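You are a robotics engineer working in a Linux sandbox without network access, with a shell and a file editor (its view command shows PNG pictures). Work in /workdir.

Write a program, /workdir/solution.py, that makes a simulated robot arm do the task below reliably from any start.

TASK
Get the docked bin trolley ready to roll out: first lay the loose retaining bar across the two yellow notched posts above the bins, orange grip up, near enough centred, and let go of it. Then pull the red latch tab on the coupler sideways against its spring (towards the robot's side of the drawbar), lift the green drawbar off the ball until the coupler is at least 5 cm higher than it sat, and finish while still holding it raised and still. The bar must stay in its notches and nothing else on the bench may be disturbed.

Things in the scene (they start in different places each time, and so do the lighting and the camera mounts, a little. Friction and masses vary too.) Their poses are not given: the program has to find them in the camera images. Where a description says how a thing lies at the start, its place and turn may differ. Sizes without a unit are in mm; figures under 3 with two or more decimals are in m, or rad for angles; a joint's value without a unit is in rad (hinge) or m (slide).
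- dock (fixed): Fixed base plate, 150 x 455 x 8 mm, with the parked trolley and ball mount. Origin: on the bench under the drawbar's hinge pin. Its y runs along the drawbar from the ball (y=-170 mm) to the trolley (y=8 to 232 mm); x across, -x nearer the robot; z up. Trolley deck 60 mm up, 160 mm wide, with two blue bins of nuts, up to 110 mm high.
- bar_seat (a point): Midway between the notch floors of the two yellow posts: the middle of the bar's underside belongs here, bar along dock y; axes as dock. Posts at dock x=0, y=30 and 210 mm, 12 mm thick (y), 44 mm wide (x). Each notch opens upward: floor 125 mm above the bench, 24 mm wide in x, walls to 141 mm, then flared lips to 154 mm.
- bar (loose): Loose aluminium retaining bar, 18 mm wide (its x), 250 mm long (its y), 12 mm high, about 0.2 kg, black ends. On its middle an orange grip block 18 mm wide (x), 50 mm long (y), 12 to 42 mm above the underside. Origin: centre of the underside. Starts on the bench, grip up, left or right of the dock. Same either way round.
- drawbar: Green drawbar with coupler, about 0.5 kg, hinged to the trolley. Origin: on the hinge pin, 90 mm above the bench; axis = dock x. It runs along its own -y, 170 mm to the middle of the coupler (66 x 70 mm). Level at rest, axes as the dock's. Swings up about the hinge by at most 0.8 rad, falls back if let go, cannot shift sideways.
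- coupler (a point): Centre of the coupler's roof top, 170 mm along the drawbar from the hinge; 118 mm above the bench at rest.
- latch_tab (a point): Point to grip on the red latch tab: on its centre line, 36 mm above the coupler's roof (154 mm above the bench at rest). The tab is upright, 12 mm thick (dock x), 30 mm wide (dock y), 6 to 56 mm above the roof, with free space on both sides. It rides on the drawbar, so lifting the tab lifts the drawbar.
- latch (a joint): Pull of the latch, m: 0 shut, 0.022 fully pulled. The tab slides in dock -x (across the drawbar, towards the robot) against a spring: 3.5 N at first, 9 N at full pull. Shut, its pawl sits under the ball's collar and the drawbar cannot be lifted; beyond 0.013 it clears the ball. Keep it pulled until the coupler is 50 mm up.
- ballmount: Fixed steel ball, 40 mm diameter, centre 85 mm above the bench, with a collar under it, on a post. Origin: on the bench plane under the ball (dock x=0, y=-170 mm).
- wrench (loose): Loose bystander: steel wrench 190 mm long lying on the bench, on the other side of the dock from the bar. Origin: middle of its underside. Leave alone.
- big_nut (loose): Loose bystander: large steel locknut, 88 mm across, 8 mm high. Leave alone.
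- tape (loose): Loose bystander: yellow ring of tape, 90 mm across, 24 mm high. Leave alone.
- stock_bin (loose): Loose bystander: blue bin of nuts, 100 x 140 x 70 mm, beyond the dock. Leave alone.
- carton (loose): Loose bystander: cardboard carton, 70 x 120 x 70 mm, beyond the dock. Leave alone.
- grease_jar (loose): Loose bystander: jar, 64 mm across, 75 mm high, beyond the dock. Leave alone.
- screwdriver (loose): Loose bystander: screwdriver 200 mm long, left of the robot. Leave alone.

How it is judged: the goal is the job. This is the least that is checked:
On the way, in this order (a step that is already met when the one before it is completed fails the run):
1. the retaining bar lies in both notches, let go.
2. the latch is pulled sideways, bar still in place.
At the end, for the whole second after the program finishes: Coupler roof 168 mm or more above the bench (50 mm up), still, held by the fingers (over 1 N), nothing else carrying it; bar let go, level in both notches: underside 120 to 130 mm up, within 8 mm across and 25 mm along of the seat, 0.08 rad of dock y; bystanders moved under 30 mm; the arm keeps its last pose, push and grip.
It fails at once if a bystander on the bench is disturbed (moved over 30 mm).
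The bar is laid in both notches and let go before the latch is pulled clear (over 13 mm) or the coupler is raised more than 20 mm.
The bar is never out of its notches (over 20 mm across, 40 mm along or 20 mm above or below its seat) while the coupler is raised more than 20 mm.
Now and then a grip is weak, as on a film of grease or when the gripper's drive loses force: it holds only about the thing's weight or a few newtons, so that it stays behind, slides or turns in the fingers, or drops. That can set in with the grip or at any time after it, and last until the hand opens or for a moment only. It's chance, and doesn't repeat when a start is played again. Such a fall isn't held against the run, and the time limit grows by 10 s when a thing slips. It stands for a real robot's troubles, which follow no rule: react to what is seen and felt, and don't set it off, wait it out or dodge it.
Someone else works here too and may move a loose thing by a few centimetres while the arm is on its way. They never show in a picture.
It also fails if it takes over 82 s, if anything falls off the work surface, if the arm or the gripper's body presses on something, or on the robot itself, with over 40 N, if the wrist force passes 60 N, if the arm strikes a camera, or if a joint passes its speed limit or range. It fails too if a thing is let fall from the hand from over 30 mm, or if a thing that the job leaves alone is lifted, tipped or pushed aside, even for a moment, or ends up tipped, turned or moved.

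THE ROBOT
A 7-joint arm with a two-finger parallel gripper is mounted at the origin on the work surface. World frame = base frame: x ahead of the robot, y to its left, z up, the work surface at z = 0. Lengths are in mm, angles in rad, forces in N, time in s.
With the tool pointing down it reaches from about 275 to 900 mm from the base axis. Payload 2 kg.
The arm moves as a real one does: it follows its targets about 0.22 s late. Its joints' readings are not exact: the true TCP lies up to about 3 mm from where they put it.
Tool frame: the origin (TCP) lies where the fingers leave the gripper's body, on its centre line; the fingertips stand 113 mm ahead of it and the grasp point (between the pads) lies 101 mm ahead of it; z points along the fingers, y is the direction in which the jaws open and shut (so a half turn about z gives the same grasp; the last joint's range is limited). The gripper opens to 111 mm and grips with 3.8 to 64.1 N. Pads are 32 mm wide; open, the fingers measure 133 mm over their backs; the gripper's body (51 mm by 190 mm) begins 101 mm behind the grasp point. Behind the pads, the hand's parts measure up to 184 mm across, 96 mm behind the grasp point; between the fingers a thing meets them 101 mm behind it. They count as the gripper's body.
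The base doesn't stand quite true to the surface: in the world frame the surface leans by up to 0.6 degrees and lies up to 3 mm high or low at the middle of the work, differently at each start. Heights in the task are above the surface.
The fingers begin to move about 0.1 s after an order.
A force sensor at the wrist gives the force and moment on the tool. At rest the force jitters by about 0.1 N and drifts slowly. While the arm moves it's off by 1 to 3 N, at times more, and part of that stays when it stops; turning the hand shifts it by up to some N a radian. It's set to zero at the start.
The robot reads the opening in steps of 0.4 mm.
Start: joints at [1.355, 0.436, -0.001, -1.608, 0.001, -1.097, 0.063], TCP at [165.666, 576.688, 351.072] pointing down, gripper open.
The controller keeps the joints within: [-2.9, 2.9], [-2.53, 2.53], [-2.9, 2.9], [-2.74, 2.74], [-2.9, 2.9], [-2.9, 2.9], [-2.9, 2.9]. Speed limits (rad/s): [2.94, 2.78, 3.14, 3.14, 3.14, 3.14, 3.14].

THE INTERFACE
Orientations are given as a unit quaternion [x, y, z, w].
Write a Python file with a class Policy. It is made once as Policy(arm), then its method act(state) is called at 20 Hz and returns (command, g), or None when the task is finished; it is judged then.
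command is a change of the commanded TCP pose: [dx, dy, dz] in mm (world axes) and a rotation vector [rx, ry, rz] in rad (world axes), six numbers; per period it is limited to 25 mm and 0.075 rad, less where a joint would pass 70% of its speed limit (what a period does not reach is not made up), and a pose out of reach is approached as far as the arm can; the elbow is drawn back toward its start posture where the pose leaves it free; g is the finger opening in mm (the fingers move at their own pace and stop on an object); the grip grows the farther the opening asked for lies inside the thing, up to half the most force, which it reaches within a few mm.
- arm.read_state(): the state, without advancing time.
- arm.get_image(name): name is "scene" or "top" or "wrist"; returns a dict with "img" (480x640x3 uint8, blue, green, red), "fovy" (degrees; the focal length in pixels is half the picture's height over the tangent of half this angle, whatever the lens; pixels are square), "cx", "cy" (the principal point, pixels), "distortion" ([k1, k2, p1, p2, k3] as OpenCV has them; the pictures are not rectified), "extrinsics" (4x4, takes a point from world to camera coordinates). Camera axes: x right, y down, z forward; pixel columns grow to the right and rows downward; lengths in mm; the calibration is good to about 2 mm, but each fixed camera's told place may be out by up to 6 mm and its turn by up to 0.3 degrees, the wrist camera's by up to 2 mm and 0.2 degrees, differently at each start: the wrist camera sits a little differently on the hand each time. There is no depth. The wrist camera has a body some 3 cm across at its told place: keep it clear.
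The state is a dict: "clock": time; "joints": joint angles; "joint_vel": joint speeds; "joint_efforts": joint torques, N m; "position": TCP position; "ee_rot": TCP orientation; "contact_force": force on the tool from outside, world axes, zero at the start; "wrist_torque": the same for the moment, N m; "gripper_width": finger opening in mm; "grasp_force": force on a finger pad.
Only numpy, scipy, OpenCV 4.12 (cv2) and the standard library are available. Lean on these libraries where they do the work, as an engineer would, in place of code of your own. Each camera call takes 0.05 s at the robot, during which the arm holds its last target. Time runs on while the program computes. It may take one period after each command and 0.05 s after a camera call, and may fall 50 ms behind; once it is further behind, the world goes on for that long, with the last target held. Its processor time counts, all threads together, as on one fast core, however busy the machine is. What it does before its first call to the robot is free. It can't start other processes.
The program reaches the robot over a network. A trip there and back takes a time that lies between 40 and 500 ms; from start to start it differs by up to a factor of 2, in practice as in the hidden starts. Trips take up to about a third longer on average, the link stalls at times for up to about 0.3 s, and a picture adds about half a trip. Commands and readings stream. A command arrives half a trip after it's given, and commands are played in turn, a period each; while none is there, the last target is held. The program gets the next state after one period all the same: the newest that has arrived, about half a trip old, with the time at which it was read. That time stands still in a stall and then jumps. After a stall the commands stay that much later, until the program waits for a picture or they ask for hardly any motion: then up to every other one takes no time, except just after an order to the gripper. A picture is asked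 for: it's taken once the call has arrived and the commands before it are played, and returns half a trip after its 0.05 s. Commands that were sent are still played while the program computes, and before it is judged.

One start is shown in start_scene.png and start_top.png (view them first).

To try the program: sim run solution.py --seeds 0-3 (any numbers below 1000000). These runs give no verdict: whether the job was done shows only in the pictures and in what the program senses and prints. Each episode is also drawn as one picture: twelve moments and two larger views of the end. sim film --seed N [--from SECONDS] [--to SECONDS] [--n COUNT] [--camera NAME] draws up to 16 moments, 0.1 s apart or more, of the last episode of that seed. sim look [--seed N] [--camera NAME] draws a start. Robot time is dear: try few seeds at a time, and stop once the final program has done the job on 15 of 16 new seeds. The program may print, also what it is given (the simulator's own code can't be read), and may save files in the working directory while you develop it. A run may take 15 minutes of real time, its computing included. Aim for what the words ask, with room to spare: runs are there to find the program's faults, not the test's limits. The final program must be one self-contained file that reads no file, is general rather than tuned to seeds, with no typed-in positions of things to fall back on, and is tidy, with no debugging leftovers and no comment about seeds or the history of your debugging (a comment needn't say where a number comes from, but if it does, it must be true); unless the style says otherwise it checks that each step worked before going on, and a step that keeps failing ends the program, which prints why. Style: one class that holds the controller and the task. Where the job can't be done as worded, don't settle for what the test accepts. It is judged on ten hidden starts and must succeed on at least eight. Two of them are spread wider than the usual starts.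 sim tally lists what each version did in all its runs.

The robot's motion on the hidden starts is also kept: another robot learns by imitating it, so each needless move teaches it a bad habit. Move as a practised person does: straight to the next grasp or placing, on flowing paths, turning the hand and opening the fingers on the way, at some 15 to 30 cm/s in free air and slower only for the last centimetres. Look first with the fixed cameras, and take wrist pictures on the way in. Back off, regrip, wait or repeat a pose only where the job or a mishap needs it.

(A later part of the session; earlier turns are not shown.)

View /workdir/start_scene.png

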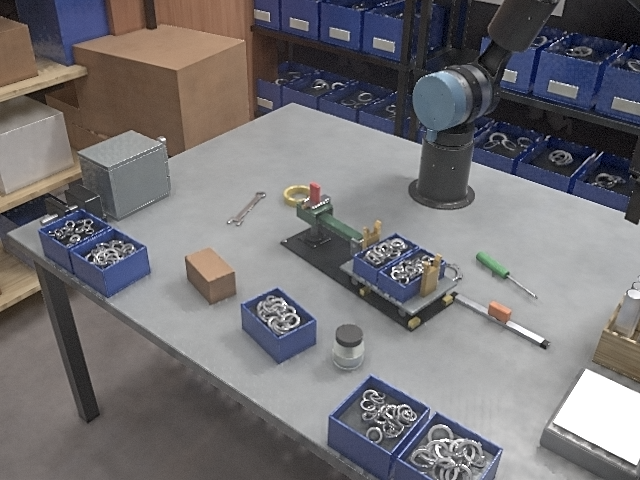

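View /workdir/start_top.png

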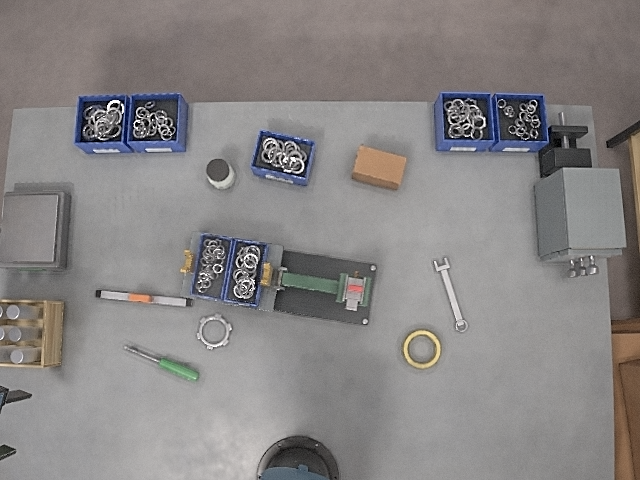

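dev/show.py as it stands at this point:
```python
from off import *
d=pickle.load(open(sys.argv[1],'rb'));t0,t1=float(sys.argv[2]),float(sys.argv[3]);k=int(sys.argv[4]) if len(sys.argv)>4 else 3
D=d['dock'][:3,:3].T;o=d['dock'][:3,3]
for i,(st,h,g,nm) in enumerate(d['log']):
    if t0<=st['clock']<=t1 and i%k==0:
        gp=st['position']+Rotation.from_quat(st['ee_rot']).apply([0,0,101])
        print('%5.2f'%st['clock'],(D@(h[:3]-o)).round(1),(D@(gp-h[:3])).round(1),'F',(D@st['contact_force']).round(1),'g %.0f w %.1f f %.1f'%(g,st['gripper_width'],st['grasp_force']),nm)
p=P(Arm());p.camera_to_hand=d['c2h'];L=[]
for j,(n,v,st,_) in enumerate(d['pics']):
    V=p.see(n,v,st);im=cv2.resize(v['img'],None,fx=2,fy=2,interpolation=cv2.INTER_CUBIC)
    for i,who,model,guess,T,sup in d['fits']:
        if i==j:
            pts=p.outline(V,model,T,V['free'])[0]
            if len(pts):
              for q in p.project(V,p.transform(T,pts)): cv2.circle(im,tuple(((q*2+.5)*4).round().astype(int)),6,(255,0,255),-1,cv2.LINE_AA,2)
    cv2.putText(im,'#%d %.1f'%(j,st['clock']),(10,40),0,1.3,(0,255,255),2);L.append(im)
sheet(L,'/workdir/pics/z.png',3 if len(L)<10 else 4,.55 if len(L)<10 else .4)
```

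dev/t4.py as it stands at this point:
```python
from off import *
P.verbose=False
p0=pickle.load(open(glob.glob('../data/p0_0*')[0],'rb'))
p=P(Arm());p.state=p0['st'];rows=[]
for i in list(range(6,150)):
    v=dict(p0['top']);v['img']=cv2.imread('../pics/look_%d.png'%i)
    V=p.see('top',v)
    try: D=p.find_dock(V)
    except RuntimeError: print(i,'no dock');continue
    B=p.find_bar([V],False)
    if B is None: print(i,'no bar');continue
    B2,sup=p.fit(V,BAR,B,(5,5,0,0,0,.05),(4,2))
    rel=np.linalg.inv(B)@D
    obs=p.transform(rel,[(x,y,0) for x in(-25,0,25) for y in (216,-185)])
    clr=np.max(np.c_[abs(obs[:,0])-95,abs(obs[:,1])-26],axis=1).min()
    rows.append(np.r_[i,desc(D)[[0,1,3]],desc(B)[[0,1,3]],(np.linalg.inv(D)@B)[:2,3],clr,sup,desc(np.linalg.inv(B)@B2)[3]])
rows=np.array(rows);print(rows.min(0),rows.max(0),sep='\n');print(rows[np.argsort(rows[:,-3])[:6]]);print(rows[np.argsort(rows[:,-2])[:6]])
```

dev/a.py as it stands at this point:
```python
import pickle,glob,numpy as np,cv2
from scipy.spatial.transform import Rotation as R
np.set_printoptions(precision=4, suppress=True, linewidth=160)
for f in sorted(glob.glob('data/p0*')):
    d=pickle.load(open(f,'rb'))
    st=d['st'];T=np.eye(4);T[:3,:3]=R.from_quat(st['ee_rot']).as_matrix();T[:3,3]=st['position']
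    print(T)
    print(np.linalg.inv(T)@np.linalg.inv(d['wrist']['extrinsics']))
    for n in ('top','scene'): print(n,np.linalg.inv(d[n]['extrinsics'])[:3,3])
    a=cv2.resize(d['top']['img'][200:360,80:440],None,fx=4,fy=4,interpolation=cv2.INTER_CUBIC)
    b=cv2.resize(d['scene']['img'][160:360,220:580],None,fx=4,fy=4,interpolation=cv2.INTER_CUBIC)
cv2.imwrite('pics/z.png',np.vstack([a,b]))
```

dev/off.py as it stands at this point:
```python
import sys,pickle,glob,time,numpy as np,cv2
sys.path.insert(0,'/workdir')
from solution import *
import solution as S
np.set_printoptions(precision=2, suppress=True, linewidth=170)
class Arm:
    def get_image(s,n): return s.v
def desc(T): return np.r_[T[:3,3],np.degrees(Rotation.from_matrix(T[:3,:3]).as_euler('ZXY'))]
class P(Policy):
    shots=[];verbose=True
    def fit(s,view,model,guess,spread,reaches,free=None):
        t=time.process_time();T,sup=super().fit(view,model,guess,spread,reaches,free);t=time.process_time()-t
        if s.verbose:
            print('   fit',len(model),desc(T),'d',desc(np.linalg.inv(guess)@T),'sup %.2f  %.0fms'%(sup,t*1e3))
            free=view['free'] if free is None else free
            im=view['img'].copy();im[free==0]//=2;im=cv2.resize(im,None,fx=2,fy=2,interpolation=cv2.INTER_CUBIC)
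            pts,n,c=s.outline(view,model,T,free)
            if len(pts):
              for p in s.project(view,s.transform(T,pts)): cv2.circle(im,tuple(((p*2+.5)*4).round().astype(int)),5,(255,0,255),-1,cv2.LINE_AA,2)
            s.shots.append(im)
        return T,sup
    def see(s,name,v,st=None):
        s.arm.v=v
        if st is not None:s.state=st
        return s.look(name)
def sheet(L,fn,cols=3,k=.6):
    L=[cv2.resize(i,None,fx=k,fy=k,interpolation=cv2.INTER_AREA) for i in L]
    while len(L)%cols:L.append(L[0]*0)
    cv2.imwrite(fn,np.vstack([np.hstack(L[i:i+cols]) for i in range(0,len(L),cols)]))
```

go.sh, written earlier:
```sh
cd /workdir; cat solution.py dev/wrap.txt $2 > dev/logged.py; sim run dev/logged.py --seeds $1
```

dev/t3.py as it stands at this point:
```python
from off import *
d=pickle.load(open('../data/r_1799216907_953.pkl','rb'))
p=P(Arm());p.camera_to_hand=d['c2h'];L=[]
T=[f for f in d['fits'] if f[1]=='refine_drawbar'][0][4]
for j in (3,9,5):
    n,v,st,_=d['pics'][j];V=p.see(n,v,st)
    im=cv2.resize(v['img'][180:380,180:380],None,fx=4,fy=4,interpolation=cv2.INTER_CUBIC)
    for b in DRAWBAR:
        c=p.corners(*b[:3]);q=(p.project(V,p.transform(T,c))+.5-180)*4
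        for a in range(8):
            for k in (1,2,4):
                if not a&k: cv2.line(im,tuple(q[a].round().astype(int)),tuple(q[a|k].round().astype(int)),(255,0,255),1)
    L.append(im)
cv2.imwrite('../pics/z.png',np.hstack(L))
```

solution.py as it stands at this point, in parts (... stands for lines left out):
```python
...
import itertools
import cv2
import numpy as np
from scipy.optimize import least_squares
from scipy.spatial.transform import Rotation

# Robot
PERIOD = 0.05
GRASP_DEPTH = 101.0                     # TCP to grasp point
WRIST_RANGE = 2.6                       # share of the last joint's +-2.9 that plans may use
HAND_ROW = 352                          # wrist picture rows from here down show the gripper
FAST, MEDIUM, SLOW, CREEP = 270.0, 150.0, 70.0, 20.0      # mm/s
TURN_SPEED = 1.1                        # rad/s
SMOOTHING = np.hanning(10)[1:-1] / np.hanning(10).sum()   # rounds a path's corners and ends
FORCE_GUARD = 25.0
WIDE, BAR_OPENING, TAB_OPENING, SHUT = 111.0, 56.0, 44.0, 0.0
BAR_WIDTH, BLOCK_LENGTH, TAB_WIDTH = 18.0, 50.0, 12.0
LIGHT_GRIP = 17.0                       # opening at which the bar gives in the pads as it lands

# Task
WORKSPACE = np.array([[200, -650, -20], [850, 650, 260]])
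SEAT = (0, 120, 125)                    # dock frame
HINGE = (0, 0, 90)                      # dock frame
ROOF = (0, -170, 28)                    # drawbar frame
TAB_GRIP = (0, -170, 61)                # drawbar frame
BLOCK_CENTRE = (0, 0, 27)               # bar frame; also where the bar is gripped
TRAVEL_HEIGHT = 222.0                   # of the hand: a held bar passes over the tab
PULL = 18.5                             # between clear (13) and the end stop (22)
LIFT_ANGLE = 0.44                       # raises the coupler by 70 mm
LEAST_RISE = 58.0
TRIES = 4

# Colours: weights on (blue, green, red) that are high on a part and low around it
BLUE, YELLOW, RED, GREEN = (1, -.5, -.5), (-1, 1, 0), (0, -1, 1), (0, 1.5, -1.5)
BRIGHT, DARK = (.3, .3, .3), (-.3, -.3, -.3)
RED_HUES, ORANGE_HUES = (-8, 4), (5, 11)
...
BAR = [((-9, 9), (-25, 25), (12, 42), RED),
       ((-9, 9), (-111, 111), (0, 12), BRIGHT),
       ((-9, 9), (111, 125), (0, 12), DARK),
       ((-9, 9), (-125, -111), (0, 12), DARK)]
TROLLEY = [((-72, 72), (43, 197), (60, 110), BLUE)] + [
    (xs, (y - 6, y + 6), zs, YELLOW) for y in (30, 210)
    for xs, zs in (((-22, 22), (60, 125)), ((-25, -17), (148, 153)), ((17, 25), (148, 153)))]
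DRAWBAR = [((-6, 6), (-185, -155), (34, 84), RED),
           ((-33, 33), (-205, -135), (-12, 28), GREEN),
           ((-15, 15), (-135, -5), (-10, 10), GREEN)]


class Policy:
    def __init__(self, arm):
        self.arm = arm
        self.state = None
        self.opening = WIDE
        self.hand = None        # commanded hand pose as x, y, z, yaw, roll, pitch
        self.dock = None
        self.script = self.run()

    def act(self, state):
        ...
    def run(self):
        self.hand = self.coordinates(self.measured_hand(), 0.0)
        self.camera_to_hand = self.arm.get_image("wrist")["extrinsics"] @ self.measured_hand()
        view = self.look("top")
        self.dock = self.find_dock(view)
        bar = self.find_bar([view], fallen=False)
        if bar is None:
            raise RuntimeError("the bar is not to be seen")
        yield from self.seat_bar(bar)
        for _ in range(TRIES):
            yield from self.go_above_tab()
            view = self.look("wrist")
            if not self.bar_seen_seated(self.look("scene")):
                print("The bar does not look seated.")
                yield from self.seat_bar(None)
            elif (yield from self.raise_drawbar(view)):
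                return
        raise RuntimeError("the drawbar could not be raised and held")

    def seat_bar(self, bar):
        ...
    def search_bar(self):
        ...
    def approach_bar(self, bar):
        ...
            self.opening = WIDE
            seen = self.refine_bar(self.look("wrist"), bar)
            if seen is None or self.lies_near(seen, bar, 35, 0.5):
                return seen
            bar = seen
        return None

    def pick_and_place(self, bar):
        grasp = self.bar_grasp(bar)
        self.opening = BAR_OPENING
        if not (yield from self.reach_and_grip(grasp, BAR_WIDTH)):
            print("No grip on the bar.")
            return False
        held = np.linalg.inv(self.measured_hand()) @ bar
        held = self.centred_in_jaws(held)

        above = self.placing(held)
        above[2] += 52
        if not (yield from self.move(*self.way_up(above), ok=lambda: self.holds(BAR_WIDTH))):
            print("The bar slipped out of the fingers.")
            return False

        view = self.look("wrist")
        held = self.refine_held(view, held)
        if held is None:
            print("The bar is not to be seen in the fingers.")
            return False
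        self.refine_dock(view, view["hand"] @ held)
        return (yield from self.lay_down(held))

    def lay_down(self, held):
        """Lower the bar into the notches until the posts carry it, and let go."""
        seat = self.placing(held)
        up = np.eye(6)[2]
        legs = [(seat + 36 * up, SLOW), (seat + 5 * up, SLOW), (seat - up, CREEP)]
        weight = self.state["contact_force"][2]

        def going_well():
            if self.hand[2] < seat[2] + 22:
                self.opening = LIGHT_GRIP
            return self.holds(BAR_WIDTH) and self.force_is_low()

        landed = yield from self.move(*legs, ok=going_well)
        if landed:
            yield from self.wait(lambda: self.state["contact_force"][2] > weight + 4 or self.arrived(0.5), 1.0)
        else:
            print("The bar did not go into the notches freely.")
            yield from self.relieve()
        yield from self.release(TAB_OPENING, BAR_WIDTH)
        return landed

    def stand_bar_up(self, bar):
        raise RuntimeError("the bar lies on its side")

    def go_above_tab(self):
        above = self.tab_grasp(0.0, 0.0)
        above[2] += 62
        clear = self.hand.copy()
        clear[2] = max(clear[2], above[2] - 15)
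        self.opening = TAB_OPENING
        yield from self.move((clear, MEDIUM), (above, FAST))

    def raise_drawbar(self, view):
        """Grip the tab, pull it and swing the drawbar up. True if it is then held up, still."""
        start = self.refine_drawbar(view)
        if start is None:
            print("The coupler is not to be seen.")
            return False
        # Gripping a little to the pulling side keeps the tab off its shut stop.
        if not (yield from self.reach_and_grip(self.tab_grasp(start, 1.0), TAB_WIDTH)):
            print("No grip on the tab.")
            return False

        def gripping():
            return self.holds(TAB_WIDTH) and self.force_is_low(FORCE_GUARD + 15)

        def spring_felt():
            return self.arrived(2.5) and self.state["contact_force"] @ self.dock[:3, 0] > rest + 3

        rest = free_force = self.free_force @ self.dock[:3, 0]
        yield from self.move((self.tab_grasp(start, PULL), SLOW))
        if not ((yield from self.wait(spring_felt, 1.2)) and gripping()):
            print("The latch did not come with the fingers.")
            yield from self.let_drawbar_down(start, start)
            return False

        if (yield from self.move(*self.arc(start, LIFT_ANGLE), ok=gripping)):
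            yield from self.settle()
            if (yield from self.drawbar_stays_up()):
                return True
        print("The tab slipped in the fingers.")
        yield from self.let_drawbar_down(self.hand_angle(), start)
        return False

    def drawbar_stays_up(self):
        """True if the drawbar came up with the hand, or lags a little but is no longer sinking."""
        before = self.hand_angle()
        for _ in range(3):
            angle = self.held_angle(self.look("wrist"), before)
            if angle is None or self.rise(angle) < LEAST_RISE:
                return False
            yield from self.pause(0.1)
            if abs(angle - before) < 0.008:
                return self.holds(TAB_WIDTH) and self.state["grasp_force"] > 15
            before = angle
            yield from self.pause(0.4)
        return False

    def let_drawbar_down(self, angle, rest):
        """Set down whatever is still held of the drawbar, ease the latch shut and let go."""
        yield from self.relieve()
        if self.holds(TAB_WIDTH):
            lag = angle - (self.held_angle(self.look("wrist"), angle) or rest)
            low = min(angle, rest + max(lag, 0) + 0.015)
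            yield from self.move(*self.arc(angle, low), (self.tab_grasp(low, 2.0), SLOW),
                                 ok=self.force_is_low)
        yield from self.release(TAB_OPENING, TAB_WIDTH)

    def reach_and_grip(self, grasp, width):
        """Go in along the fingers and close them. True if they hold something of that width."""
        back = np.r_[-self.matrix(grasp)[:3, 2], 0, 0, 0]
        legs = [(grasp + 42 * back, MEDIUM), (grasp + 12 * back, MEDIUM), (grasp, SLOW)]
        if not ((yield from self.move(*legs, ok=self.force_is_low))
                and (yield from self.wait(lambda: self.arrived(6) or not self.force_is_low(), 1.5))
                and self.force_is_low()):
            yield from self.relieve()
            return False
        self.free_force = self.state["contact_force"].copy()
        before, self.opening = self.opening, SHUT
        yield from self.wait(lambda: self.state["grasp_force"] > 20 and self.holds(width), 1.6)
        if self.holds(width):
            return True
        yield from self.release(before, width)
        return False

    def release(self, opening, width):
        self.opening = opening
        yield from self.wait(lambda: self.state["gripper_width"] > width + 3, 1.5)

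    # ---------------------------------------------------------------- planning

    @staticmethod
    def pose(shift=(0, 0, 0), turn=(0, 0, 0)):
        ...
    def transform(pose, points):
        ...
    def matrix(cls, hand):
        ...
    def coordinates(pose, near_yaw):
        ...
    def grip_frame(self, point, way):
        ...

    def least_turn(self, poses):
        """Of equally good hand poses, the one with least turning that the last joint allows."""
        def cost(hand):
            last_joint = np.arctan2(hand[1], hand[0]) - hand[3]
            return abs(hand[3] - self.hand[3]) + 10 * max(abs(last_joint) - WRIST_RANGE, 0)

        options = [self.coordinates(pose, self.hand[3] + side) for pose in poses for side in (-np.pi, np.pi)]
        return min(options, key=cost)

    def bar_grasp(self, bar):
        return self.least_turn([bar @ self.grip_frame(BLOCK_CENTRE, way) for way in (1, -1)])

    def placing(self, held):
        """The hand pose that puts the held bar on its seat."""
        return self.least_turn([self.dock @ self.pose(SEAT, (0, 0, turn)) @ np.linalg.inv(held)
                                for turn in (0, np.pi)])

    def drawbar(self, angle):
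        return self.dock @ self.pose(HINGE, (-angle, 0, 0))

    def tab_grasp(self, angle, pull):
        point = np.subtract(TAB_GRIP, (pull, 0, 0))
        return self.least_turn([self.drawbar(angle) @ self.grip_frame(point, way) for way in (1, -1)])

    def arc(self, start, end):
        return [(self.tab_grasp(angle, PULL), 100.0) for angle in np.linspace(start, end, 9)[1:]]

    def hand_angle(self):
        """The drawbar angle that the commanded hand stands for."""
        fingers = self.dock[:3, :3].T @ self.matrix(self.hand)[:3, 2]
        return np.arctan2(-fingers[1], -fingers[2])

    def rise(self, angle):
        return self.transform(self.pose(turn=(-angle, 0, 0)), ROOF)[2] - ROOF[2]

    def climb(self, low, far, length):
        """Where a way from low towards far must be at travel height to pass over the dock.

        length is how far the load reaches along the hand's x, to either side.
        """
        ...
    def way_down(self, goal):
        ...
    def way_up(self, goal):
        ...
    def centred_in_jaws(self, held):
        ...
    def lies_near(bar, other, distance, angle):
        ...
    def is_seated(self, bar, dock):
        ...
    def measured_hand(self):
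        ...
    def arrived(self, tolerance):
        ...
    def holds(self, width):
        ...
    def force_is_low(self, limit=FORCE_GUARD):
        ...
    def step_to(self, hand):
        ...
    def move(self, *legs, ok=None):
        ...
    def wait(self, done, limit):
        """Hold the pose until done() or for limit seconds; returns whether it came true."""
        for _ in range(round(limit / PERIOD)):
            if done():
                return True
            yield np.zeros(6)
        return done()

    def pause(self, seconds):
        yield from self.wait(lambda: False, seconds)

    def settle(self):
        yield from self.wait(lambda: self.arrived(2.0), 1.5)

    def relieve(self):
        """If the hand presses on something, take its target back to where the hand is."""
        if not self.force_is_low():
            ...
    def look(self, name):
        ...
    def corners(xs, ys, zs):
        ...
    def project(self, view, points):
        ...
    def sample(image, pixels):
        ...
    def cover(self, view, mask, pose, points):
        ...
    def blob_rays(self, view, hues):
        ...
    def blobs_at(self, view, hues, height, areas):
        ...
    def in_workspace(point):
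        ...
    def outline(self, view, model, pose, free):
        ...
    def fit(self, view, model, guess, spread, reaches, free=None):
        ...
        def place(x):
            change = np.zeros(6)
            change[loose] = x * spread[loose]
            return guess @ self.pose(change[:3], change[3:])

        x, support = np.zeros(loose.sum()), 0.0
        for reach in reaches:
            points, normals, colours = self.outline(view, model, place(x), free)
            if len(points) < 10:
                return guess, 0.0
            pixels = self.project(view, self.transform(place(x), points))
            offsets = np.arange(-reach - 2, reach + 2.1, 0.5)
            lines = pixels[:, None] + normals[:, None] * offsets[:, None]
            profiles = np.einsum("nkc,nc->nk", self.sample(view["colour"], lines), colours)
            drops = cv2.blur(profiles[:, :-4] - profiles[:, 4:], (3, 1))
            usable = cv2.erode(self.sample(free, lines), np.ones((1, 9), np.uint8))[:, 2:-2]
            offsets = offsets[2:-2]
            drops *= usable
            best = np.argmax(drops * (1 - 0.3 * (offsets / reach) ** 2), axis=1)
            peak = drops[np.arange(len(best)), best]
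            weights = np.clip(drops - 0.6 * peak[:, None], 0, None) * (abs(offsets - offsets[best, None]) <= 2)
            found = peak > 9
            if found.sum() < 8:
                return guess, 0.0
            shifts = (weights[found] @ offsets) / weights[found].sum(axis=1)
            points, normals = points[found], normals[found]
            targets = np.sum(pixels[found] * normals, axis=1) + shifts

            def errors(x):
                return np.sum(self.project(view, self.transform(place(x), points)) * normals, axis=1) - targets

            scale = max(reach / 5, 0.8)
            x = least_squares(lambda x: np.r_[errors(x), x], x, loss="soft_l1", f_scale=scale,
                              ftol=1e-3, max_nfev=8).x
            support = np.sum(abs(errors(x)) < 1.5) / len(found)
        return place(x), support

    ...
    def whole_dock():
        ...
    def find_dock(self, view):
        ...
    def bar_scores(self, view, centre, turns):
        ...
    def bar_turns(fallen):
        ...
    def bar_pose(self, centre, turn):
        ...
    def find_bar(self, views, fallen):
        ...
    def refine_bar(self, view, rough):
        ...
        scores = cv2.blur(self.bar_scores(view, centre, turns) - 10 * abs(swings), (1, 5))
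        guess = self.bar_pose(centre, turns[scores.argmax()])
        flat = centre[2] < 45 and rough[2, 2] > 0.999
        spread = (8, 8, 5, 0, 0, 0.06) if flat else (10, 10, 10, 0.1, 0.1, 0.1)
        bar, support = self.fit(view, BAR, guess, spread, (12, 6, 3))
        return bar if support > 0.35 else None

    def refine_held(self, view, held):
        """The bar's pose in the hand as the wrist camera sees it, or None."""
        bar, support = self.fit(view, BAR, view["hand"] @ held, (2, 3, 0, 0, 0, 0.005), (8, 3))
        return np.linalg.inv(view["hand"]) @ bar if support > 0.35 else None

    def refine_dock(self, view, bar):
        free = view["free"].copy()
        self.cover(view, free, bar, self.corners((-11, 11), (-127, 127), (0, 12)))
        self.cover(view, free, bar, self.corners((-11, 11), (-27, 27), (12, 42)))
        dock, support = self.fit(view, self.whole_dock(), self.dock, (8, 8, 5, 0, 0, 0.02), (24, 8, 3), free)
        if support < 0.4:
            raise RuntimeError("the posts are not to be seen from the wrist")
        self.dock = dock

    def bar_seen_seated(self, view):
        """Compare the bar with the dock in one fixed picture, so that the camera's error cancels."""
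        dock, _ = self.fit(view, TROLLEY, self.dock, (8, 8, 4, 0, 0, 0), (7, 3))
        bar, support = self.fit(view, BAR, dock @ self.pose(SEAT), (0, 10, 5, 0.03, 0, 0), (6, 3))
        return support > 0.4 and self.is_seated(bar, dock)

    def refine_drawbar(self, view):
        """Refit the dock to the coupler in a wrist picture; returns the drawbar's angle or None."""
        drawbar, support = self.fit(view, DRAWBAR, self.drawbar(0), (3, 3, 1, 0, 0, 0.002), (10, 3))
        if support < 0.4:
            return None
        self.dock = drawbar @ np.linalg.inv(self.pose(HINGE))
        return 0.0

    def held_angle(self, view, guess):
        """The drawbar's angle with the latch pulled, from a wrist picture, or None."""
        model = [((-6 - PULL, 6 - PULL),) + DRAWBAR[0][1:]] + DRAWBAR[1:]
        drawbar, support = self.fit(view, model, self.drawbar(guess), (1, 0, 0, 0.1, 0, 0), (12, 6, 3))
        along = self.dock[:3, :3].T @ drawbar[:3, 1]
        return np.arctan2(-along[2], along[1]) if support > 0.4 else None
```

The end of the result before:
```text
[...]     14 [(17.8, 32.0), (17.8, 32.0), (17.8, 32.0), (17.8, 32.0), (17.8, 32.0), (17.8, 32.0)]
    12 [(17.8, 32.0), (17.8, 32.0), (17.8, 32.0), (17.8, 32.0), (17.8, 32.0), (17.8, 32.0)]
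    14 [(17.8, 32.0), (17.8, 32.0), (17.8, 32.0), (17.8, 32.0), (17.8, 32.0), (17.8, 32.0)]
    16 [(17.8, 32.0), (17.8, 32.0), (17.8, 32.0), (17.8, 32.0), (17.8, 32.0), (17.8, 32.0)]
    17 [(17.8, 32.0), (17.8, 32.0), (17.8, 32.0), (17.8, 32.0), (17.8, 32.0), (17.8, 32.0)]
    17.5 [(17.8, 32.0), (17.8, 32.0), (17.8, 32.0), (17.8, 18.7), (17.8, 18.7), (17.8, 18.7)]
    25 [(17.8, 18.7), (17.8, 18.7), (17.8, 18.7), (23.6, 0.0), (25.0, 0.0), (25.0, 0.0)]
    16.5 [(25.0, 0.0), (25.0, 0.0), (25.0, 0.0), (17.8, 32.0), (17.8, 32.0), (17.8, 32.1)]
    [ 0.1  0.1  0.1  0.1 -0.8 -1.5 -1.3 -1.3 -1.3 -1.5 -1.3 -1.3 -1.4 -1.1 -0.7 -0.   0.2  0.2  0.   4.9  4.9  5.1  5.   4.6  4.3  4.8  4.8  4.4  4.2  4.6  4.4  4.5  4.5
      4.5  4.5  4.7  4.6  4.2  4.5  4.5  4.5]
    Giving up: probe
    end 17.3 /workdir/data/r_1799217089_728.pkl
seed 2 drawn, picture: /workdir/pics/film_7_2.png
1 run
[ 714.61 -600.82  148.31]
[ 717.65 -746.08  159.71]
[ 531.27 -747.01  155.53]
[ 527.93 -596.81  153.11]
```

```bash
cd /workdir/dev; python3 show.py ../data/r_1799217089_728.pkl 14.6 19 2; cat >> t4.py <<'E'
# clearance to the cabinet, camera shift removed by matching the cabinet's neighbourhood
ref=cv2.imread('../pics/look_1.png',0);tpl=ref[95:160,430:545]
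for f in glob.glob('../data/p0*'):
    q=pickle.load(open(f,'rb'))
    if abs(q['top']['img'].astype(int)-cv2.imread('../pics/look_1.png')).mean()<5: break
out=[]
for r in rows:
    im=cv2.imread('../pics/look_%d.png'%r[0]);m=cv2.matchTemplate(cv2.cvtColor(im,6),tpl,cv2.TM_CCOEFF_NORMED);loc=cv2.minMaxLoc(m)[3]
    v=dict(q['top']);v['img']=np.roll(im,(95-loc[1],430-loc[0]),(0,1));B=p.find_bar([p.see('top',v)],False)
    c=p.transform(B,p.corners((-95,95),(-26,26),(0,)))
    out.append(np.r_[r[0],desc(B)[[0,1,3]],np.maximum(c[:,1]+598,528-c[:,0]).min()])
out=np.array(out);print(out[np.argsort(out[:,-1])[:6]]);print(out.min(0),out.max(0))
E
python3 t4.py | tail -7
```

```text
14.68 [-10.9 477.8  23.8] [-0.1  0.1 -0.3] F [ 0.1  0.1 -0.2] g 16 w 25.0 f 0.0 seat_bar/pick_and_place
14.76 [-10.9 477.8  23.8] [-0.1  0.1 -0.3] F [ 0.1 -0.2  0. ] g 16 w 25.0 f 0.0 seat_bar/pick_and_place
14.87 [-10.9 477.8  23.8] [ 0.   0.2 -0.1] F [ 0.2 -0.   0. ] g 16 w 25.0 f 0.0 seat_bar/pick_and_place
14.98 [-10.9 477.8  23.8] [0.1 0.2 0.1] F [-0.4 -0.   0.2] g 16 w 17.8 f 32.0 seat_bar/pick_and_place
15.06 [-10.9 477.8  23.8] [0.1 0.2 0.1] F [ 0.1  0.2 -0.9] g 16 w 17.8 f 32.0 seat_bar/pick_and_place
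15.15 [-10.9 477.8  23.8] [0.1 0.2 0.1] F [ 0.   0.3 -0.7] g 16 w 17.8 f 32.0 seat_bar/pick_and_place
15.27 [-10.9 477.8  23.8] [0.1 0.2 0.1] F [0.3 0.  0.1] g 16 w 17.8 f 32.1 pick_and_place/move
15.37 [-10.9 477.8  23.7] [0.1 0.2 0.2] F [0.2 0.1 0.1] g 16 w 17.8 f 32.0 pick_and_place/move
15.47 [-10.9 477.8  23.4] [0.1 0.2 0.6] F [ 0.1  0.  -0.8] g 16 w 17.8 f 32.0 pick_and_place/move
15.58 [-10.9 477.8  22.9] [0.1 0.2 1. ] F [ 0.1  0.2 -1.3] g 16 w 17.8 f 32.1 pick_and_place/move
15.68 [-10.9 477.8  22.4] [0.  0.2 1.5] F [ 0.2  0.3 -1.3] g 16 w 17.8 f 32.1 pick_and_place/move
15.77 [-10.9 477.8  21.9] [0.  0.2 2. ] F [ 0.1  0.4 -1.3] g 16 w 17.8 f 32.0 pick_and_place/move
15.86 [-10.9 477.8  21.4] [0.  0.2 2.5] F [-0.1  0.1 -1.4] g 16 w 17.8 f 32.0 pick_and_place/move
15.98 [-10.9 477.8  20.9] [0.  0.3 3. ] F [ 0.1 -0.2 -0.7] g 16 w 17.8 f 32.0 pick_and_place/move
16.07 [-10.9 477.8  20.4] [0.1 0.4 3.5] F [-0.3 -0.2  0.2] g 16 w 17.8 f 32.1 pick_and_place/move
16.15 [-10.9 477.8  20. ] [0.2 0.5 3.9] F [-0.4 -0.4  0. ] g 16 w 17.8 f 32.1 pick_and_place/move
16.27 [-10.9 477.8  19.8] [0.3 0.7 3.9] F [-1.5 -0.6  4.9] g 16 w 17.8 f 32.0 pick_and_place/move
16.38 [-10.9 477.8  19.8] [0.4 0.8 3.1] F [-1.3 -0.1  5. ] g 16 w 17.8 f 32.1 pick_and_place/move
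16.48 [-10.9 477.8  19.8] [0.4 0.8 2.3] F [-0.7 -0.   4.3] g 16 w 17.8 f 32.0 pick_and_place/wait
16.57 [-10.9 477.8  19.8] [0.4 0.7 1.6] F [-0.6 -0.1  4.8] g 16 w 17.8 f 32.0 pick_and_place/wait
16.67 [-10.9 477.8  19.8] [0.4 0.7 1. ] F [-0.8  0.2  4.2] g 16 w 17.8 f 32.0 pick_and_place/wait
16.77 [-10.9 477.8  19.8] [0.4 0.7 0.7] F [-0.8  0.1  4.4] g 16 w 17.8 f 32.0 pick_and_place/wait
16.79 [-10.9 477.8  19.8] [0.4 0.7 0.7] F [-0.5  0.1  4.5] g 16 w 17.8 f 32.0 pick_and_place/wait
16.97 [-10.9 477.8  19.8] [0.4 0.6 0.5] F [-0.2  0.2  4.5] g 16 w 17.8 f 32.0 pick_and_place/wait
17.07 [-10.9 477.8  19.8] [0.4 0.6 0.5] F [0.  0.3 4.6] g 16 w 17.8 f 32.0 pick_and_place/wait
17.18 [-10.9 477.8  19.8] [0.4 0.6 0.4] F [0.  0.3 4.5] g 16 w 17.8 f 32.0 pick_and_place/wait
17.27 [-10.9 477.8  19.8] [0.4 0.6 0.4] F [0.2 0.5 4.5] g 16 w 17.8 f 32.0 
 [  71.    584.41   16.78  -10.09  525.97  323.52  103.13 -111.29  291.74   23.43    0.95    3.54]]
[[  85.    519.26  111.55    2.61  487.23  477.86   13.75  -15.3   367.39  120.67    0.75   -0.57]
 [  32.    563.32   52.82    3.39  433.51 -449.69   45.84 -159.28 -493.96  212.61    0.82   -3.05]
 [ 126.    513.52   17.83    9.25  486.2   364.42  135.22   28.77  346.47   53.68    0.82    3.09]
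 [ 139.    546.22  -87.75   11.89  537.01  331.4     2.29   77.32  412.07  176.05    0.82    2.57]
 [  47.    584.1   148.33    8.05  493.04 -339.59   59.59 -158.51 -470.35  211.48    0.83   -3.64]
 [ 113.    627.93 -108.12    3.32  479.22  321.78    6.88 -123.54  437.8   201.48    0.84   -3.12]]
Traceback (most recent call last):
  File "/workdir/dev/t4.py", line 27, in <module>
    c=p.transform(B,p.corners((-95,95),(-26,26),(0,)))
  File "/workdir/solution.py", line 290, in transform
    return np.asarray(points, float) @ pose[:3, :3].T + pose[:3, 3]
                                       ~~~~^^^^^^^^
TypeError: 'NoneType' object is not subscriptable
```

```bash
cd /workdir/dev; sed -i 's/^    c=p.transform(B,p.corners/    if B is None: print("none",r[:7],loc);continue\n&/' t4.py; python3 t4.py | tail -10
```

```text
none [  17.    550.45  139.06  -15.    458.22 -531.8    84.8 ] (334, 48)
none [  90.    460.37  117.78    1.72  508.86 -429.52   38.96] (332, 47)
none [ 117.    446.92   71.43   -5.71  427.02 -445.48    9.17] (337, 48)
[[ 114.    455.67 -580.51  130.63   -9.26]
 [ 118.    417.34 -513.89  144.39   48.57]
 [ 128.    438.02 -463.97  137.51   50.69]
 [ 138.    487.18 -454.59  128.34   52.77]
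 [  22.    435.97 -502.53   93.97   59.52]
 [ 130.    491.83 -480.82  162.72   64.13]]
[   6.    345.55 -592.87   -0.     -9.26] [ 149.    655.54  564.39  178.76 1065.82]
```

```bash
cd /workdir; python3 - <<'E'
s=open('solution.py').read()
def rep(a,b):
    global s
    assert s.count(a)==1,(s.count(a),a)
    s=s.replace(a,b)
def between(a,b,new):
    global s
    i=s.index(a);j=s.index(b,i);s=s[:i]+new+s[j:]
rep("HAND_ROW = 352 ","HAND_ROW = 356 ")
rep("LIGHT_GRIP = 17.0                       # opening at which the bar gives in the pads as it lands",
    "LIGHT_GRIP = 17.65                      # opening at which the bar gives in the pads as it lands\nFIRM = 20.0                             # pad force of a sound grip")
rep("PULL = 18.5                             # between clear (13) and the end stop (22)",
    "PULL = 19.0                             # between clear (13) and the end stop (22)\nLEAST_PULL = 15.5\nARM_GIVE = 4.5                          # how far the latch spring holds the arm off its target")
between("DRAWBAR = [","\n\nclass Policy",'''DRAWBAR = [((-5.5, 5.5), (-184.5, -155.5), (35, 84), RED),
           ((-32.5, 32.5), (-204.5, -135.5), (22, 28), GREEN),
           ((-15, 15), (-145, -5), (-10, 10), GREEN)]
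''')
rep('''        self.dock = None
''','''        self.camera_to_hand = None
        self.dock = None
        self.hinge = None       # the drawbar's frame at rest
        self.free_force = None  # force reading just before the last grip
''')
between("    def pick_and_place","    def stand_bar_up",'''    def pick_and_place(self, bar):
        self.opening = BAR_OPENING
        if not (yield from self.reach_and_grip(self.bar_grasp(bar), BAR_WIDTH)):
            print("No grip on the bar.")
            return False
        held = self.centred_in_jaws(np.linalg.inv(self.measured_hand()) @ bar)

        above = self.placing(held) + 52 * UP
        if not (yield from self.move(*self.way_up(above), ok=lambda: self.holds(BAR_WIDTH))):
            print("The bar slipped out of the fingers.")
            return False

        view = self.look("wrist")
        self.state = self.arm.read_state()
        if not self.holds(BAR_WIDTH):
            print("The bar slipped out of the fingers.")
            return False
        held = self.refine_held(view, held)
        self.refine_dock(view, view["hand"] @ held)
        return (yield from self.lay_down(held))

    def lay_down(self, held):
        """Lower the bar onto the notch floors, easing the grip on the way, and let go."""
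        seat = self.placing(held) - 1.5 * UP

        def going_well():
            if self.hand[2] < seat[2] + 18:
                self.opening = LIGHT_GRIP
            return self.holds(BAR_WIDTH) and self.force_is_low()

        def touching():
            return self.state["contact_force"][2] > self.free_force[2] + 3 or not self.force_is_low()

        landed = yield from self.move((seat + 38 * UP, SLOW), (seat + 4 * UP, SLOW), (seat, CREEP), ok=going_well)
        if landed:
            yield from self.wait(lambda: touching() or self.measured_hand()[2, 3] < seat[2] + 3, 1.0)
        else:
            print("The bar did not go into the notches freely.")
            yield from self.relieve()
        yield from self.release(TAB_OPENING, BAR_WIDTH)
        return landed

''')
between("    def go_above_tab","    def release(",'''    def go_above_tab(self):
        above = self.tab_grasp(0.0, 0.0) + 62 * UP
        clear = self.hand.copy()
        clear[2] = max(clear[2], above[2] - 15)
        self.opening = TAB_OPENING
        yield from self.move((clear, MEDIUM), (above, FAST))

    def raise_drawbar(self, start):
        """Grip the tab, pull it and swing the drawbar up. True if it is then held up, still."""
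        # Gripping a little to the pulling side keeps the tab off its shut stop.
        if not (yield from self.reach_and_grip(self.tab_grasp(start, 1.0), TAB_WIDTH)):
            print("No grip on the tab.")
            return False

        def gripping():
            return self.holds(TAB_WIDTH) and self.force_is_low(FORCE_GUARD + 10)

        def unlatched():
            pull = -(np.linalg.inv(self.hinge) @ self.measured_hand())[0, 3]
            spring = (self.state["contact_force"] - self.free_force) @ self.hinge[:3, 0]
            return pull > LEAST_PULL and spring > 3

        yield from self.move((self.tab_grasp(start, PULL + ARM_GIVE), SLOW))
        if not ((yield from self.wait(unlatched, 1.5)) and gripping()):
            print("The latch did not come with the fingers.")
            yield from self.let_drawbar_down()
            return False

        if (yield from self.move(*self.arc(start, LIFT_ANGLE), ok=gripping)):
            yield from self.wait(lambda: abs(self.measured_hand()[2, 3] - self.hand[2]) < 3, 1.0)
            if (yield from self.drawbar_stays_up()):
                return True
        print("The tab slipped in the fingers.")
        yield from self.let_drawbar_down()
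        return False

    def drawbar_stays_up(self):
        """True if the drawbar came up with the hand, or lags a little but is no longer sinking."""
        before, tolerance = LIFT_ANGLE, 0.02
        for _ in range(3):
            angle = self.held_angle(self.look("wrist"))
            self.state = self.arm.read_state()
            if (angle is None or self.rise(angle) < LEAST_RISE
                    or not self.holds(TAB_WIDTH) or self.state["grasp_force"] < FIRM):
                return False
            if before - angle < tolerance:
                return True
            before, tolerance = angle, 0.005
            yield from self.wait(lambda: not self.holds(TAB_WIDTH), 0.5)
        return False

    def let_drawbar_down(self):
        """Set down whatever is still held of the drawbar, ease the latch shut and let go."""
        yield from self.relieve()
        if self.state["grasp_force"] > 1 and self.state["gripper_width"] > TAB_WIDTH / 2:
            angle = self.hand_angle(self.matrix(self.hand))
            low = angle - np.clip((self.held_angle(self.look("wrist")) or 0) - 0.01, 0, angle)
            yield from self.move(*self.arc(angle, low), (self.tab_grasp(low, 3.0), SLOW), ok=self.force_is_low)
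            yield from self.relieve()
        yield from self.release(TAB_OPENING, TAB_WIDTH)

    def reach_and_grip(self, grasp, width):
        """Go in along the fingers and close them. True if they firmly hold something of that width."""
        back = np.r_[-self.matrix(grasp)[:3, 2], 0, 0, 0]
        legs = [(grasp + 42 * back, MEDIUM), (grasp + 12 * back, MEDIUM), (grasp, SLOW)]
        if (yield from self.move(*legs, ok=self.force_is_low)):
            yield from self.wait(lambda: self.arrived(12) or not self.force_is_low(), 1.5)
        if not self.force_is_low():
            yield from self.relieve()
            return False
        self.free_force = self.state["contact_force"].copy()
        opening = self.opening
        for _ in range(2):
            self.opening = SHUT
            if (yield from self.wait(lambda: self.state["grasp_force"] > FIRM and self.holds(width), 1.5)):
                return True
            weak = self.holds(width)
            yield from self.release(opening, max(width, self.state["gripper_width"]))
            if not weak:
                break
        return False

''')
rep('''            elif (yield from self.raise_drawbar(view)):
                return
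''','''                continue
            angle = self.refine_drawbar(view)
            if angle is None:
                print("The coupler is not to be seen.")
            elif (yield from self.raise_drawbar(angle)):
                return
''')
rep("WIDE, BAR_OPENING","UP = np.eye(6)[2]                       # in hand coordinates\nWIDE, BAR_OPENING")
between("        options = [self.coordinates","    def placing",'''        options = [self.coordinates(pose, self.hand[3]) + (0, 0, 0, full_turn, 0, 0)
                   for pose in poses for full_turn in (0, -2 * np.pi, 2 * np.pi)]
        return min(options, key=cost)

    def bar_grasp(self, bar):
        """Grip the block from above, leaning along the bar if the gripper's body needs the room."""
        to_dock = np.linalg.inv(self.dock)
        body = np.array(list(itertools.product((-26, 0, 26), np.linspace(-95, 95, 20), (-96, -70, -45))))
        obstacles = np.array([box[:3] for box in self.whole_dock()])

        def clearance(hand):
            points = self.transform(to_dock @ self.matrix(hand), body)[:, None]
            return np.maximum(obstacles[..., 0] - points, points - obstacles[..., 1]).max(axis=2).min()

        upright = self.least_turn([bar @ self.grip_frame(BLOCK_CENTRE, way) for way in (1, -1)])
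        options = [upright + (0, 0, 0, 0, 0, sign * lean) for lean in np.arange(0, 0.61, 0.1) for sign in (1, -1)]
        return max(options, key=lambda hand: min(clearance(hand), 18))

''')
between("    def drawbar(self","    def rise(",'''    def drawbar(self, angle):
        return self.hinge @ self.pose(turn=(-angle, 0, 0))

    def tab_grasp(self, angle, pull):
        """The hand on the tab, the same way round as it is now."""
        way = np.sign(self.matrix(self.hand)[:3, 0] @ self.hinge[:3, 1])
        frame = self.grip_frame(np.subtract(TAB_GRIP, (pull, 0, 0)), way)
        return self.coordinates(self.drawbar(angle) @ frame, self.hand[3])

    def arc(self, start, end):
        return [(self.tab_grasp(angle, PULL + ARM_GIVE), 100.0) for angle in np.linspace(start, end, 9)[1:]]

    def hand_angle(self, hand):
        """The drawbar angle that a hand pose on the tab stands for."""
        fingers = self.hinge[:3, :3].T @ hand[:3, 2]
        return np.arctan2(-fingers[1], -fingers[2])

''')
rep('''        yield from self.seat_bar(bar)
        for _ in range(TRIES):
''','''        yield from self.seat_bar(bar)
        self.hinge = self.dock @ self.pose(HINGE)
        for _ in range(TRIES):
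''')
between("    def pause(","    def settle","")
rep("self.arrived(2.0), 1.5)","self.arrived(6.0), 1.0)")
between("            scale = max(reach / 5","            support =",'''            # Far-off edges count for little, and neighbouring points share much of their error.
            scale, weight = max(reach / 6, 0.7), 2 * np.sqrt(10 / len(points))
            x = least_squares(lambda x: np.r_[weight * scale * np.arcsinh(errors(x) / scale), x], x,
                              ftol=3e-3, max_nfev=8).x
''')
between("    def refine_held","    def refine_dock",'''    def refine_held(self, view, held):
        """The bar's pose in the hand as the wrist camera sees it, which cancels that camera's error."""
        expected = view["hand"] @ held
        bar, support = self.fit(view, BAR, expected, (2, 3, 0, 0, 0, 0), (8, 3))
        if support < 0.45 or np.linalg.norm(bar[:3, 3] - expected[:3, 3]) > 4.5:
            print("The bar may have shifted in the fingers.")
            for tilt in (0, -0.2, 0.2, -0.4, 0.4):
                guess = expected @ self.pose(BLOCK_CENTRE, (tilt, 0, 0)) @ self.pose(np.negative(BLOCK_CENTRE))
                other, other_support = self.fit(view, BAR, guess, (2, 10, 8, 0.1, 0, 0), (24, 8, 3))
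                if other_support > support + 0.05:
                    bar, support = other, other_support
        return np.linalg.inv(view["hand"]) @ bar if support > 0.3 else held

''')
i=s.index("    def refine_drawbar")
s=s[:i]+'''    def refine_drawbar(self, view):
        """Place the hinge by the coupler in a wrist picture; returns the drawbar's angle or None."""
        self.hinge = self.dock @ self.pose(HINGE)
        hinge, support = self.fit(view, DRAWBAR, self.hinge, (3, 2, 1, 0, 0, 0.002), (10, 3))
        if support > 0.6:
            self.hinge = hinge
            return 0.0
        # A drawbar that fell may rest with its pawl on top of the ball.
        return self.drawbar_angle(view, DRAWBAR, np.arange(0, 0.31, 0.075))

    def held_angle(self, view):
        """The drawbar's angle with the latch pulled, from a wrist picture, or None."""
        model = [(np.subtract(DRAWBAR[0][0], PULL),) + DRAWBAR[0][1:]] + DRAWBAR[1:]
        return self.drawbar_angle(view, model, self.hand_angle(view["hand"]) - np.array([0, 0.1]))

    def drawbar_angle(self, view, model, guesses):
        fits = [self.fit(view, model, self.drawbar(guess), (2, 1, 0, 0.1, 0, 0), (10, 3)) for guess in guesses]
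        drawbar, support = max(fits, key=lambda fit: fit[1])
        along = self.hinge[:3, :3].T @ drawbar[:3, 1]
        return np.arctan2(-along[2], along[1]) if support > 0.4 else None
'''
open('solution.py','w').write(s)
E
cd dev; cat > t6.py <<'E'
from off import *
d=pickle.load(open('../data/r_1799216907_953.pkl','rb'))
p=P(Arm());p.camera_to_hand=d['c2h']
V=[p.see(n,v,st) for n,v,st,_ in d['pics']]
F=d['fits'];p.dock=p.find_dock(V[0]);b=p.refine_bar(V[1],p.find_bar(V[:1],False))
h=p.refine_held(V[2],np.linalg.inv(V[2]['hand'])@F[2][3]);p.refine_dock(V[2],V[2]['hand']@h)
print(p.bar_seen_seated(V[4]))
for i in (3,6,9):print(p.refine_drawbar(V[i]))
for i in (5,8):print(p.held_angle(V[i]))
E
python3 t6.py
```

```text
   fit 10 [488.04 -26.07   0.     7.92   0.     0.  ] d [ 2.04  0.83  0.   -0.63  0.    0.  ] sup 0.78  18ms
   fit 4 [461.73 358.46  -4.57  50.64   0.     0.  ] d [-0.31  0.85 -4.57 -0.93  0.    0.  ] sup 0.69  28ms
   fit 4 [470.08 111.04 182.73  10.73   0.03  -0.03] d [-1.54  1.61  0.   -0.    0.   -0.  ] sup 0.59  22ms
   fit 10 [493.93 -37.68  -2.94   7.63   0.     0.  ] d [  4.23 -12.31  -2.94  -0.29   0.     0.  ] sup 0.88  46ms
   fit 7 [493.56 -35.77  -6.84   7.63   0.     0.  ] d [-0.11  1.95 -3.9   0.    0.    0.  ] sup 0.67  15ms
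   fit 4 [477.69  82.71 118.34   7.63   0.58   0.  ] d [ 0.   -0.46  0.18 -0.    0.58  0.  ] sup 0.71  17ms
True
   fit 3 [492.93 -38.64  88.25   7.65   0.     0.  ] d [-1.11 -0.81  1.19  0.02  0.    0.  ] sup 0.65  18ms
0.0
   fit 3 [492.87 -38.97  87.17   7.67   0.     0.  ] d [-1.22 -1.13  0.11  0.04  0.    0.  ] sup 0.62  17ms
0.0
   fit 3 [492.88 -38.83  87.24   7.66   0.     0.  ] d [-1.2  -1.    0.19  0.03  0.    0.  ] sup 0.68  16ms
0.0
   fit 3 [493.12 -38.41  87.24   7.66  -0.55   0.  ] d [ 0.3   0.39  0.   -0.   -0.53  0.  ] sup 0.82  23ms
   fit 3 [493.15 -38.43  87.28   7.66  -0.51  -0.  ] d [ 0.32  0.36  0.    0.   -6.22 -0.  ] sup 0.81  16ms
0.009528803536976035
   fit 3 [493.13 -38.38  87.24   7.66  -0.51   0.  ] d [ 0.31  0.41  0.    0.   -0.46  0.  ] sup 0.79  17ms
   fit 3 [493.13 -38.36  87.29   7.66  -0.47  -0.  ] d [ 0.32  0.43  0.   -0.   -6.15 -0.  ] sup 0.79  18ms
0.008871662008298134
```

```bash
cd /workdir; cat > dev/ed.py <<'E'
s=open('/workdir/solution.py').read()
def rep(a,b):
    global s
    assert s.count(a)==1,(s.count(a),a)
    s=s.replace(a,b)
def between(a,b,new):
    global s
    i=s.index(a);j=s.index(b,i);s=s[:i]+new+s[j:]
def save(): open('/workdir/solution.py','w').write(s)
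E
python3 - <<'E'
exec(open('dev/ed.py').read())
between("    def refine_drawbar","    def held_angle",'''    def refine_hinge(self, view):
        """Place the hinge by the latched coupler in a wrist picture. True if that is seen."""
        hinge, support = self.fit(view, DRAWBAR, self.dock @ self.pose(HINGE), (3, 2, 1, 0, 0, 0.002), (10, 3))
        if support > 0.35:
            self.hinge = hinge
        return support > 0.35

    def resting_angle(self, view):
        """The angle of a drawbar that was let go, or None: its pawl may rest on top of the ball."""
        angle = self.drawbar_angle(view, DRAWBAR, np.arange(0, 0.31, 0.075))
        return 0.0 if angle is not None and angle < 0.03 else angle

''')
rep('''        for _ in range(TRIES):
            yield from self.go_above_tab()''','''        untouched = True
        for _ in range(TRIES):
            yield from self.go_above_tab()''')
between("            angle = self.refine_drawbar(view)","        raise RuntimeError(\"the drawbar could",'''            if untouched and self.refine_hinge(view):
                angle, untouched = 0.0, False
            else:
                angle = self.resting_angle(view)
            if angle is None:
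                print("The coupler is not to be seen.")
            elif (yield from self.raise_drawbar(angle)):
                return
''')
save()
E
cat >> dev/wrap.txt <<'E'
    def release(s,o,w):
        print('%5.1f release F'%s.state['clock'],s.state['contact_force']-s.free_force,'grip %.1f'%s.state['grasp_force'],'lag',s.measured_hand()[:3,3]-s.hand[:3])
        yield from super().release(o,w)
    def drawbar_stays_up(s):
        print('%5.1f up F'%s.state['clock'],s.state['contact_force']-s.free_force,'pull %.1f'%-(np.linalg.inv(s.hinge)@s.measured_hand())[0,3])
        return (yield from super().drawbar_stays_up())
E
bash dev/go.sh 0-3
```

```text
seed 0: ran (19.98 s, 0.05 s of it while the program computed)
  peaks (forces smoothed over 0.04 s; joint_speed as a share of its limit): {'wrist_N': 17.54, 'joint_speed': 0.31}
  printed:
      0.0 #0 find_dock        [461.   34.3   0.   -4.7   0.    0. ] d [-1.1  3.3  0.   0.5  0.   0. ] sup 0.82
      4.6 #1 refine_bar       [ 367.6 -325.    -3.7  128.5    0.     0. ] d [ 0.8 -2.  -3.7  1.3  0.   0. ] sup 0.87
     10.0 #2 refine_held      [468.1 137.5 184.4 173.6  -0.1   0.2] d [-0.3 -1.1  0.   0.   0.  -0. ] sup 0.61
     10.0 #2 refine_dock      [459.1  29.5   0.3  -4.6   0.    0. ] d [-1.4 -4.9  0.3  0.1  0.   0. ] sup 0.87
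     11.5 release F [-2.6  0.5 -3.3] grip 13.1 lag [-0.   0.1  2.5]
     13.6 #4 bar_seen_seated  [442.3  28.3   2.8  -4.6   0.    0. ] d [-16.7  -2.6   2.4   0.    0.    0. ] sup 0.60
     13.6 #4 bar_seen_seated  [451.8 146.6 128.7  -4.6   0.6   0. ] d [ 0.  -1.3  1.  -0.   0.6  0. ] sup 0.66
     13.6 #3 refine_hinge     [457.8  27.9  91.1  -4.6   0.    0. ] d [-1.2 -1.8  0.7 -0.   0.   0. ] sup 0.62
     18.2 up F [  7.7 -13.4   3.5] pull 20.4
     18.2 #5 drawbar_angle    [458.9  27.2  91.3  -4.6 -25.3   0. ] d [ 1.2 -0.6  0.  -0.  -0.4  0. ] sup 0.80
     18.2 #5 drawbar_angle    [458.9  27.2  91.3  -4.6 -25.3   0. ] d [ 1.2 -0.6  0.   0.  -6.  -0. ] sup 0.80
    end 18.2 /workdir/data/r_1799217314_708.pkl
seed 1: ran (16.23 s)
  peaks (forces smoothed over 0.04 s; joint_speed as a share of its limit): {'wrist_N': 13.83, 'joint_speed': 0.4}
  printed:
      0.0 #0 find_dock        [488.  -26.1   0.    7.9   0.    0. ] d [ 2.   0.8  0.  -0.6  0.   0. ] sup 0.78
      2.2 #1 refine_bar       [461.7 358.5  -4.6  50.6   0.    0. ] d [-0.3  0.9 -4.6 -0.9  0.   0. ] sup 0.69
      6.8 #2 refine_held      [470.1 110.6 182.6  10.7   0.   -0. ] d [-1.5  1.3 -0.  -0.   0.  -0. ] sup 0.59
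      6.8 #2 refine_dock      [493.9 -37.7  -2.9   7.6   0.    0. ] d [  4.2 -12.3  -2.9  -0.3   0.    0. ] sup 0.90
      8.3 release F [-0.8 -1.5 -0.8] grip 13.1 lag [-0.   0.6  2.9]
     10.4 #4 bar_seen_seated  [493.7 -35.8  -6.7   7.6   0.    0. ] d [ 0.   1.9 -3.8  0.   0.   0. ] sup 0.66
     10.4 #4 bar_seen_seated  [477.7  83.2 118.4   7.6   0.6   0. ] d [0.  0.1 0.1 0.  0.6 0. ] sup 0.68
     10.4 #3 refine_hinge     [493.  -38.6  88.2   7.7   0.    0. ] d [-1.  -0.8  1.1  0.   0.   0. ] sup 0.65
     14.6 up F [10.  -8.9  3.3] pull 17.7
     14.6 #5 drawbar_angle    [494.7 -39.1  88.6   7.7 -25.5   0. ] d [ 1.7 -0.7  0.   0.  -0.7 -0. ] sup 0.88
     14.6 #5 drawbar_angle    [494.7 -39.1  88.5   7.7 -25.6   0. ] d [ 1.7 -0.7 -0.   0.  -6.5  0. ] sup 0.87
    end 14.6 /workdir/data/r_1799217310_953.pkl
seed 2: ran (25.18 s, 0.05 s of it while the program computed)
  peaks (forces smoothed over 0.04 s; joint_speed as a share of its limit): {'wrist_N': 15.98, 'joint_speed': 0.3}; upsets: ['bar was moved 19 mm at 2.5 s']
  printed:
      0.0 #0 find_dock        [ 460.6 -115.6    0.   -11.6    0.     0. ] d [-0.5  0.2  0.   0.5  0.   0. ] sup 0.71
      2.7 #1 refine_bar       [545.7 354.9  -3.2 164.9   0.    0. ] d [-0.4 -0.9 -3.2  1.   0.   0. ] sup 0.92
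    The bar slipped out of the fingers.
      9.0 #5 refine_bar       [545.5 354.7  -2.7 164.4   0.4  -2.8] d [ 3.9 -5.7 -9.8 -1.8 -6.5 -3. ] sup 0.73
     14.4 #6 refine_held      [488.8  17.1 183.3 168.1  -0.1  -0.1] d [-0.6 -0.7 -0.   0.   0.   0. ] sup 0.46
     14.4 #6 refine_dock      [ 456.8 -120.    -5.   -11.8    0.     0. ] d [-2.8 -5.1 -5.  -0.2  0.   0. ] sup 0.94
     16.0 release F [ 0.6  0.1 -2.3] grip 16.9 lag [0.  0.4 2.9]
     18.1 #8 bar_seen_seated  [ 450.9 -111.    -8.6  -11.8    0.     0. ] d [-7.6  7.6 -3.6 -0.   0.   0. ] sup 0.57
     18.1 #8 bar_seen_seated  [474.7   3.3 115.4 -11.8   0.9   0. ] d [ 0.  -3.3 -1.  -0.   0.9 -0. ] sup 0.79
     18.1 #7 refine_hinge     [ 455.4 -121.    85.1  -11.8    0.     0. ] d [-1.2 -1.2  0.1 -0.   0.   0. ] sup 0.69
     23.3 up F [  5.4 -13.8   4. ] pull 18.6
     23.3 #9 drawbar_angle    [ 457.  -121.9   85.4  -11.8  -25.3   -0. ] d [ 1.7 -0.7 -0.  -0.  -0.2  0. ] sup 0.90
     23.3 #9 drawbar_angle    [ 457.  -122.    85.4  -11.8  -25.3    0. ] d [ 1.7 -0.7  0.  -0.  -6.  -0. ] sup 0.90
    end 23.3 /workdir/data/r_1799217338_728.pkl
seed 3: ran (17.42 s)
  peaks (forces smoothed over 0.04 s; joint_speed as a share of its limit): {'wrist_N': 15.23, 'joint_speed': 0.22}; upsets: ['bar was moved 25 mm at 2.0 s']
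  printed:
      0.0 #0 find_dock        [609.7 -94.8   0.    9.2   0.    0. ] d [ 4.1 -0.8  0.  -0.5  0.   0. ] sup 0.73
      2.7 #1 refine_bar       [558.7 345.7  -5.  172.5   0.    0. ] d [-0.2 -1.1 -5.   1.7  0.   0. ] sup 0.72
      7.5 #2 refine_held      [ 589.9   43.2  186.  -172.    -0.     0.3] d [ 0.3 -0.4  0.   0.   0.   0. ] sup 0.55
      7.5 #2 refine_dock      [610.6 -92.8  -5.3   9.3   0.    0. ] d [ 1.2  1.8 -5.3  0.1  0.   0. ] sup 0.94
      9.1 release F [-0.9  0.7 -1.2] grip 13.2 lag [0.1 0.4 2. ]
     11.1 #4 bar_seen_seated  [606.3 -96.   -6.9   9.3   0.    0. ] d [-4.8 -2.5 -1.6 -0.   0.   0. ] sup 0.54
     11.1 #4 bar_seen_seated  [587.1  20.9 117.1   9.3   0.3   0. ] d [-0.  -1.5 -1.   0.   0.3  0. ] sup 0.83
     11.1 #3 refine_hinge     [608.9 -93.7  86.1   9.2   0.    0. ] d [-1.8 -0.6  1.4 -0.1  0.   0. ] sup 0.85
     15.7 up F [ 9.8 -8.5  1.5] pull 17.9
     15.7 #5 drawbar_angle    [610.4 -94.3  86.5   9.2 -24.6   0. ] d [ 1.3 -1.  -0.  -0.   0.4  0. ] sup 0.90
     15.7 #5 drawbar_angle    [610.4 -94.4  86.4   9.2 -24.6   0. ] d [ 1.3 -1.  -0.  -0.  -5.3  0. ] sup 0.90
    end 15.7 /workdir/data/r_1799217312_462.pkl
seed 0 drawn, picture: /workdir/pics/film_11_0.png
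seed 1 drawn, picture: /workdir/pics/film_11_1.png
seed 2 drawn, picture: /workdir/pics/film_11_2.png
seed 3 drawn, picture: /workdir/pics/film_11_3.png
4 run
```

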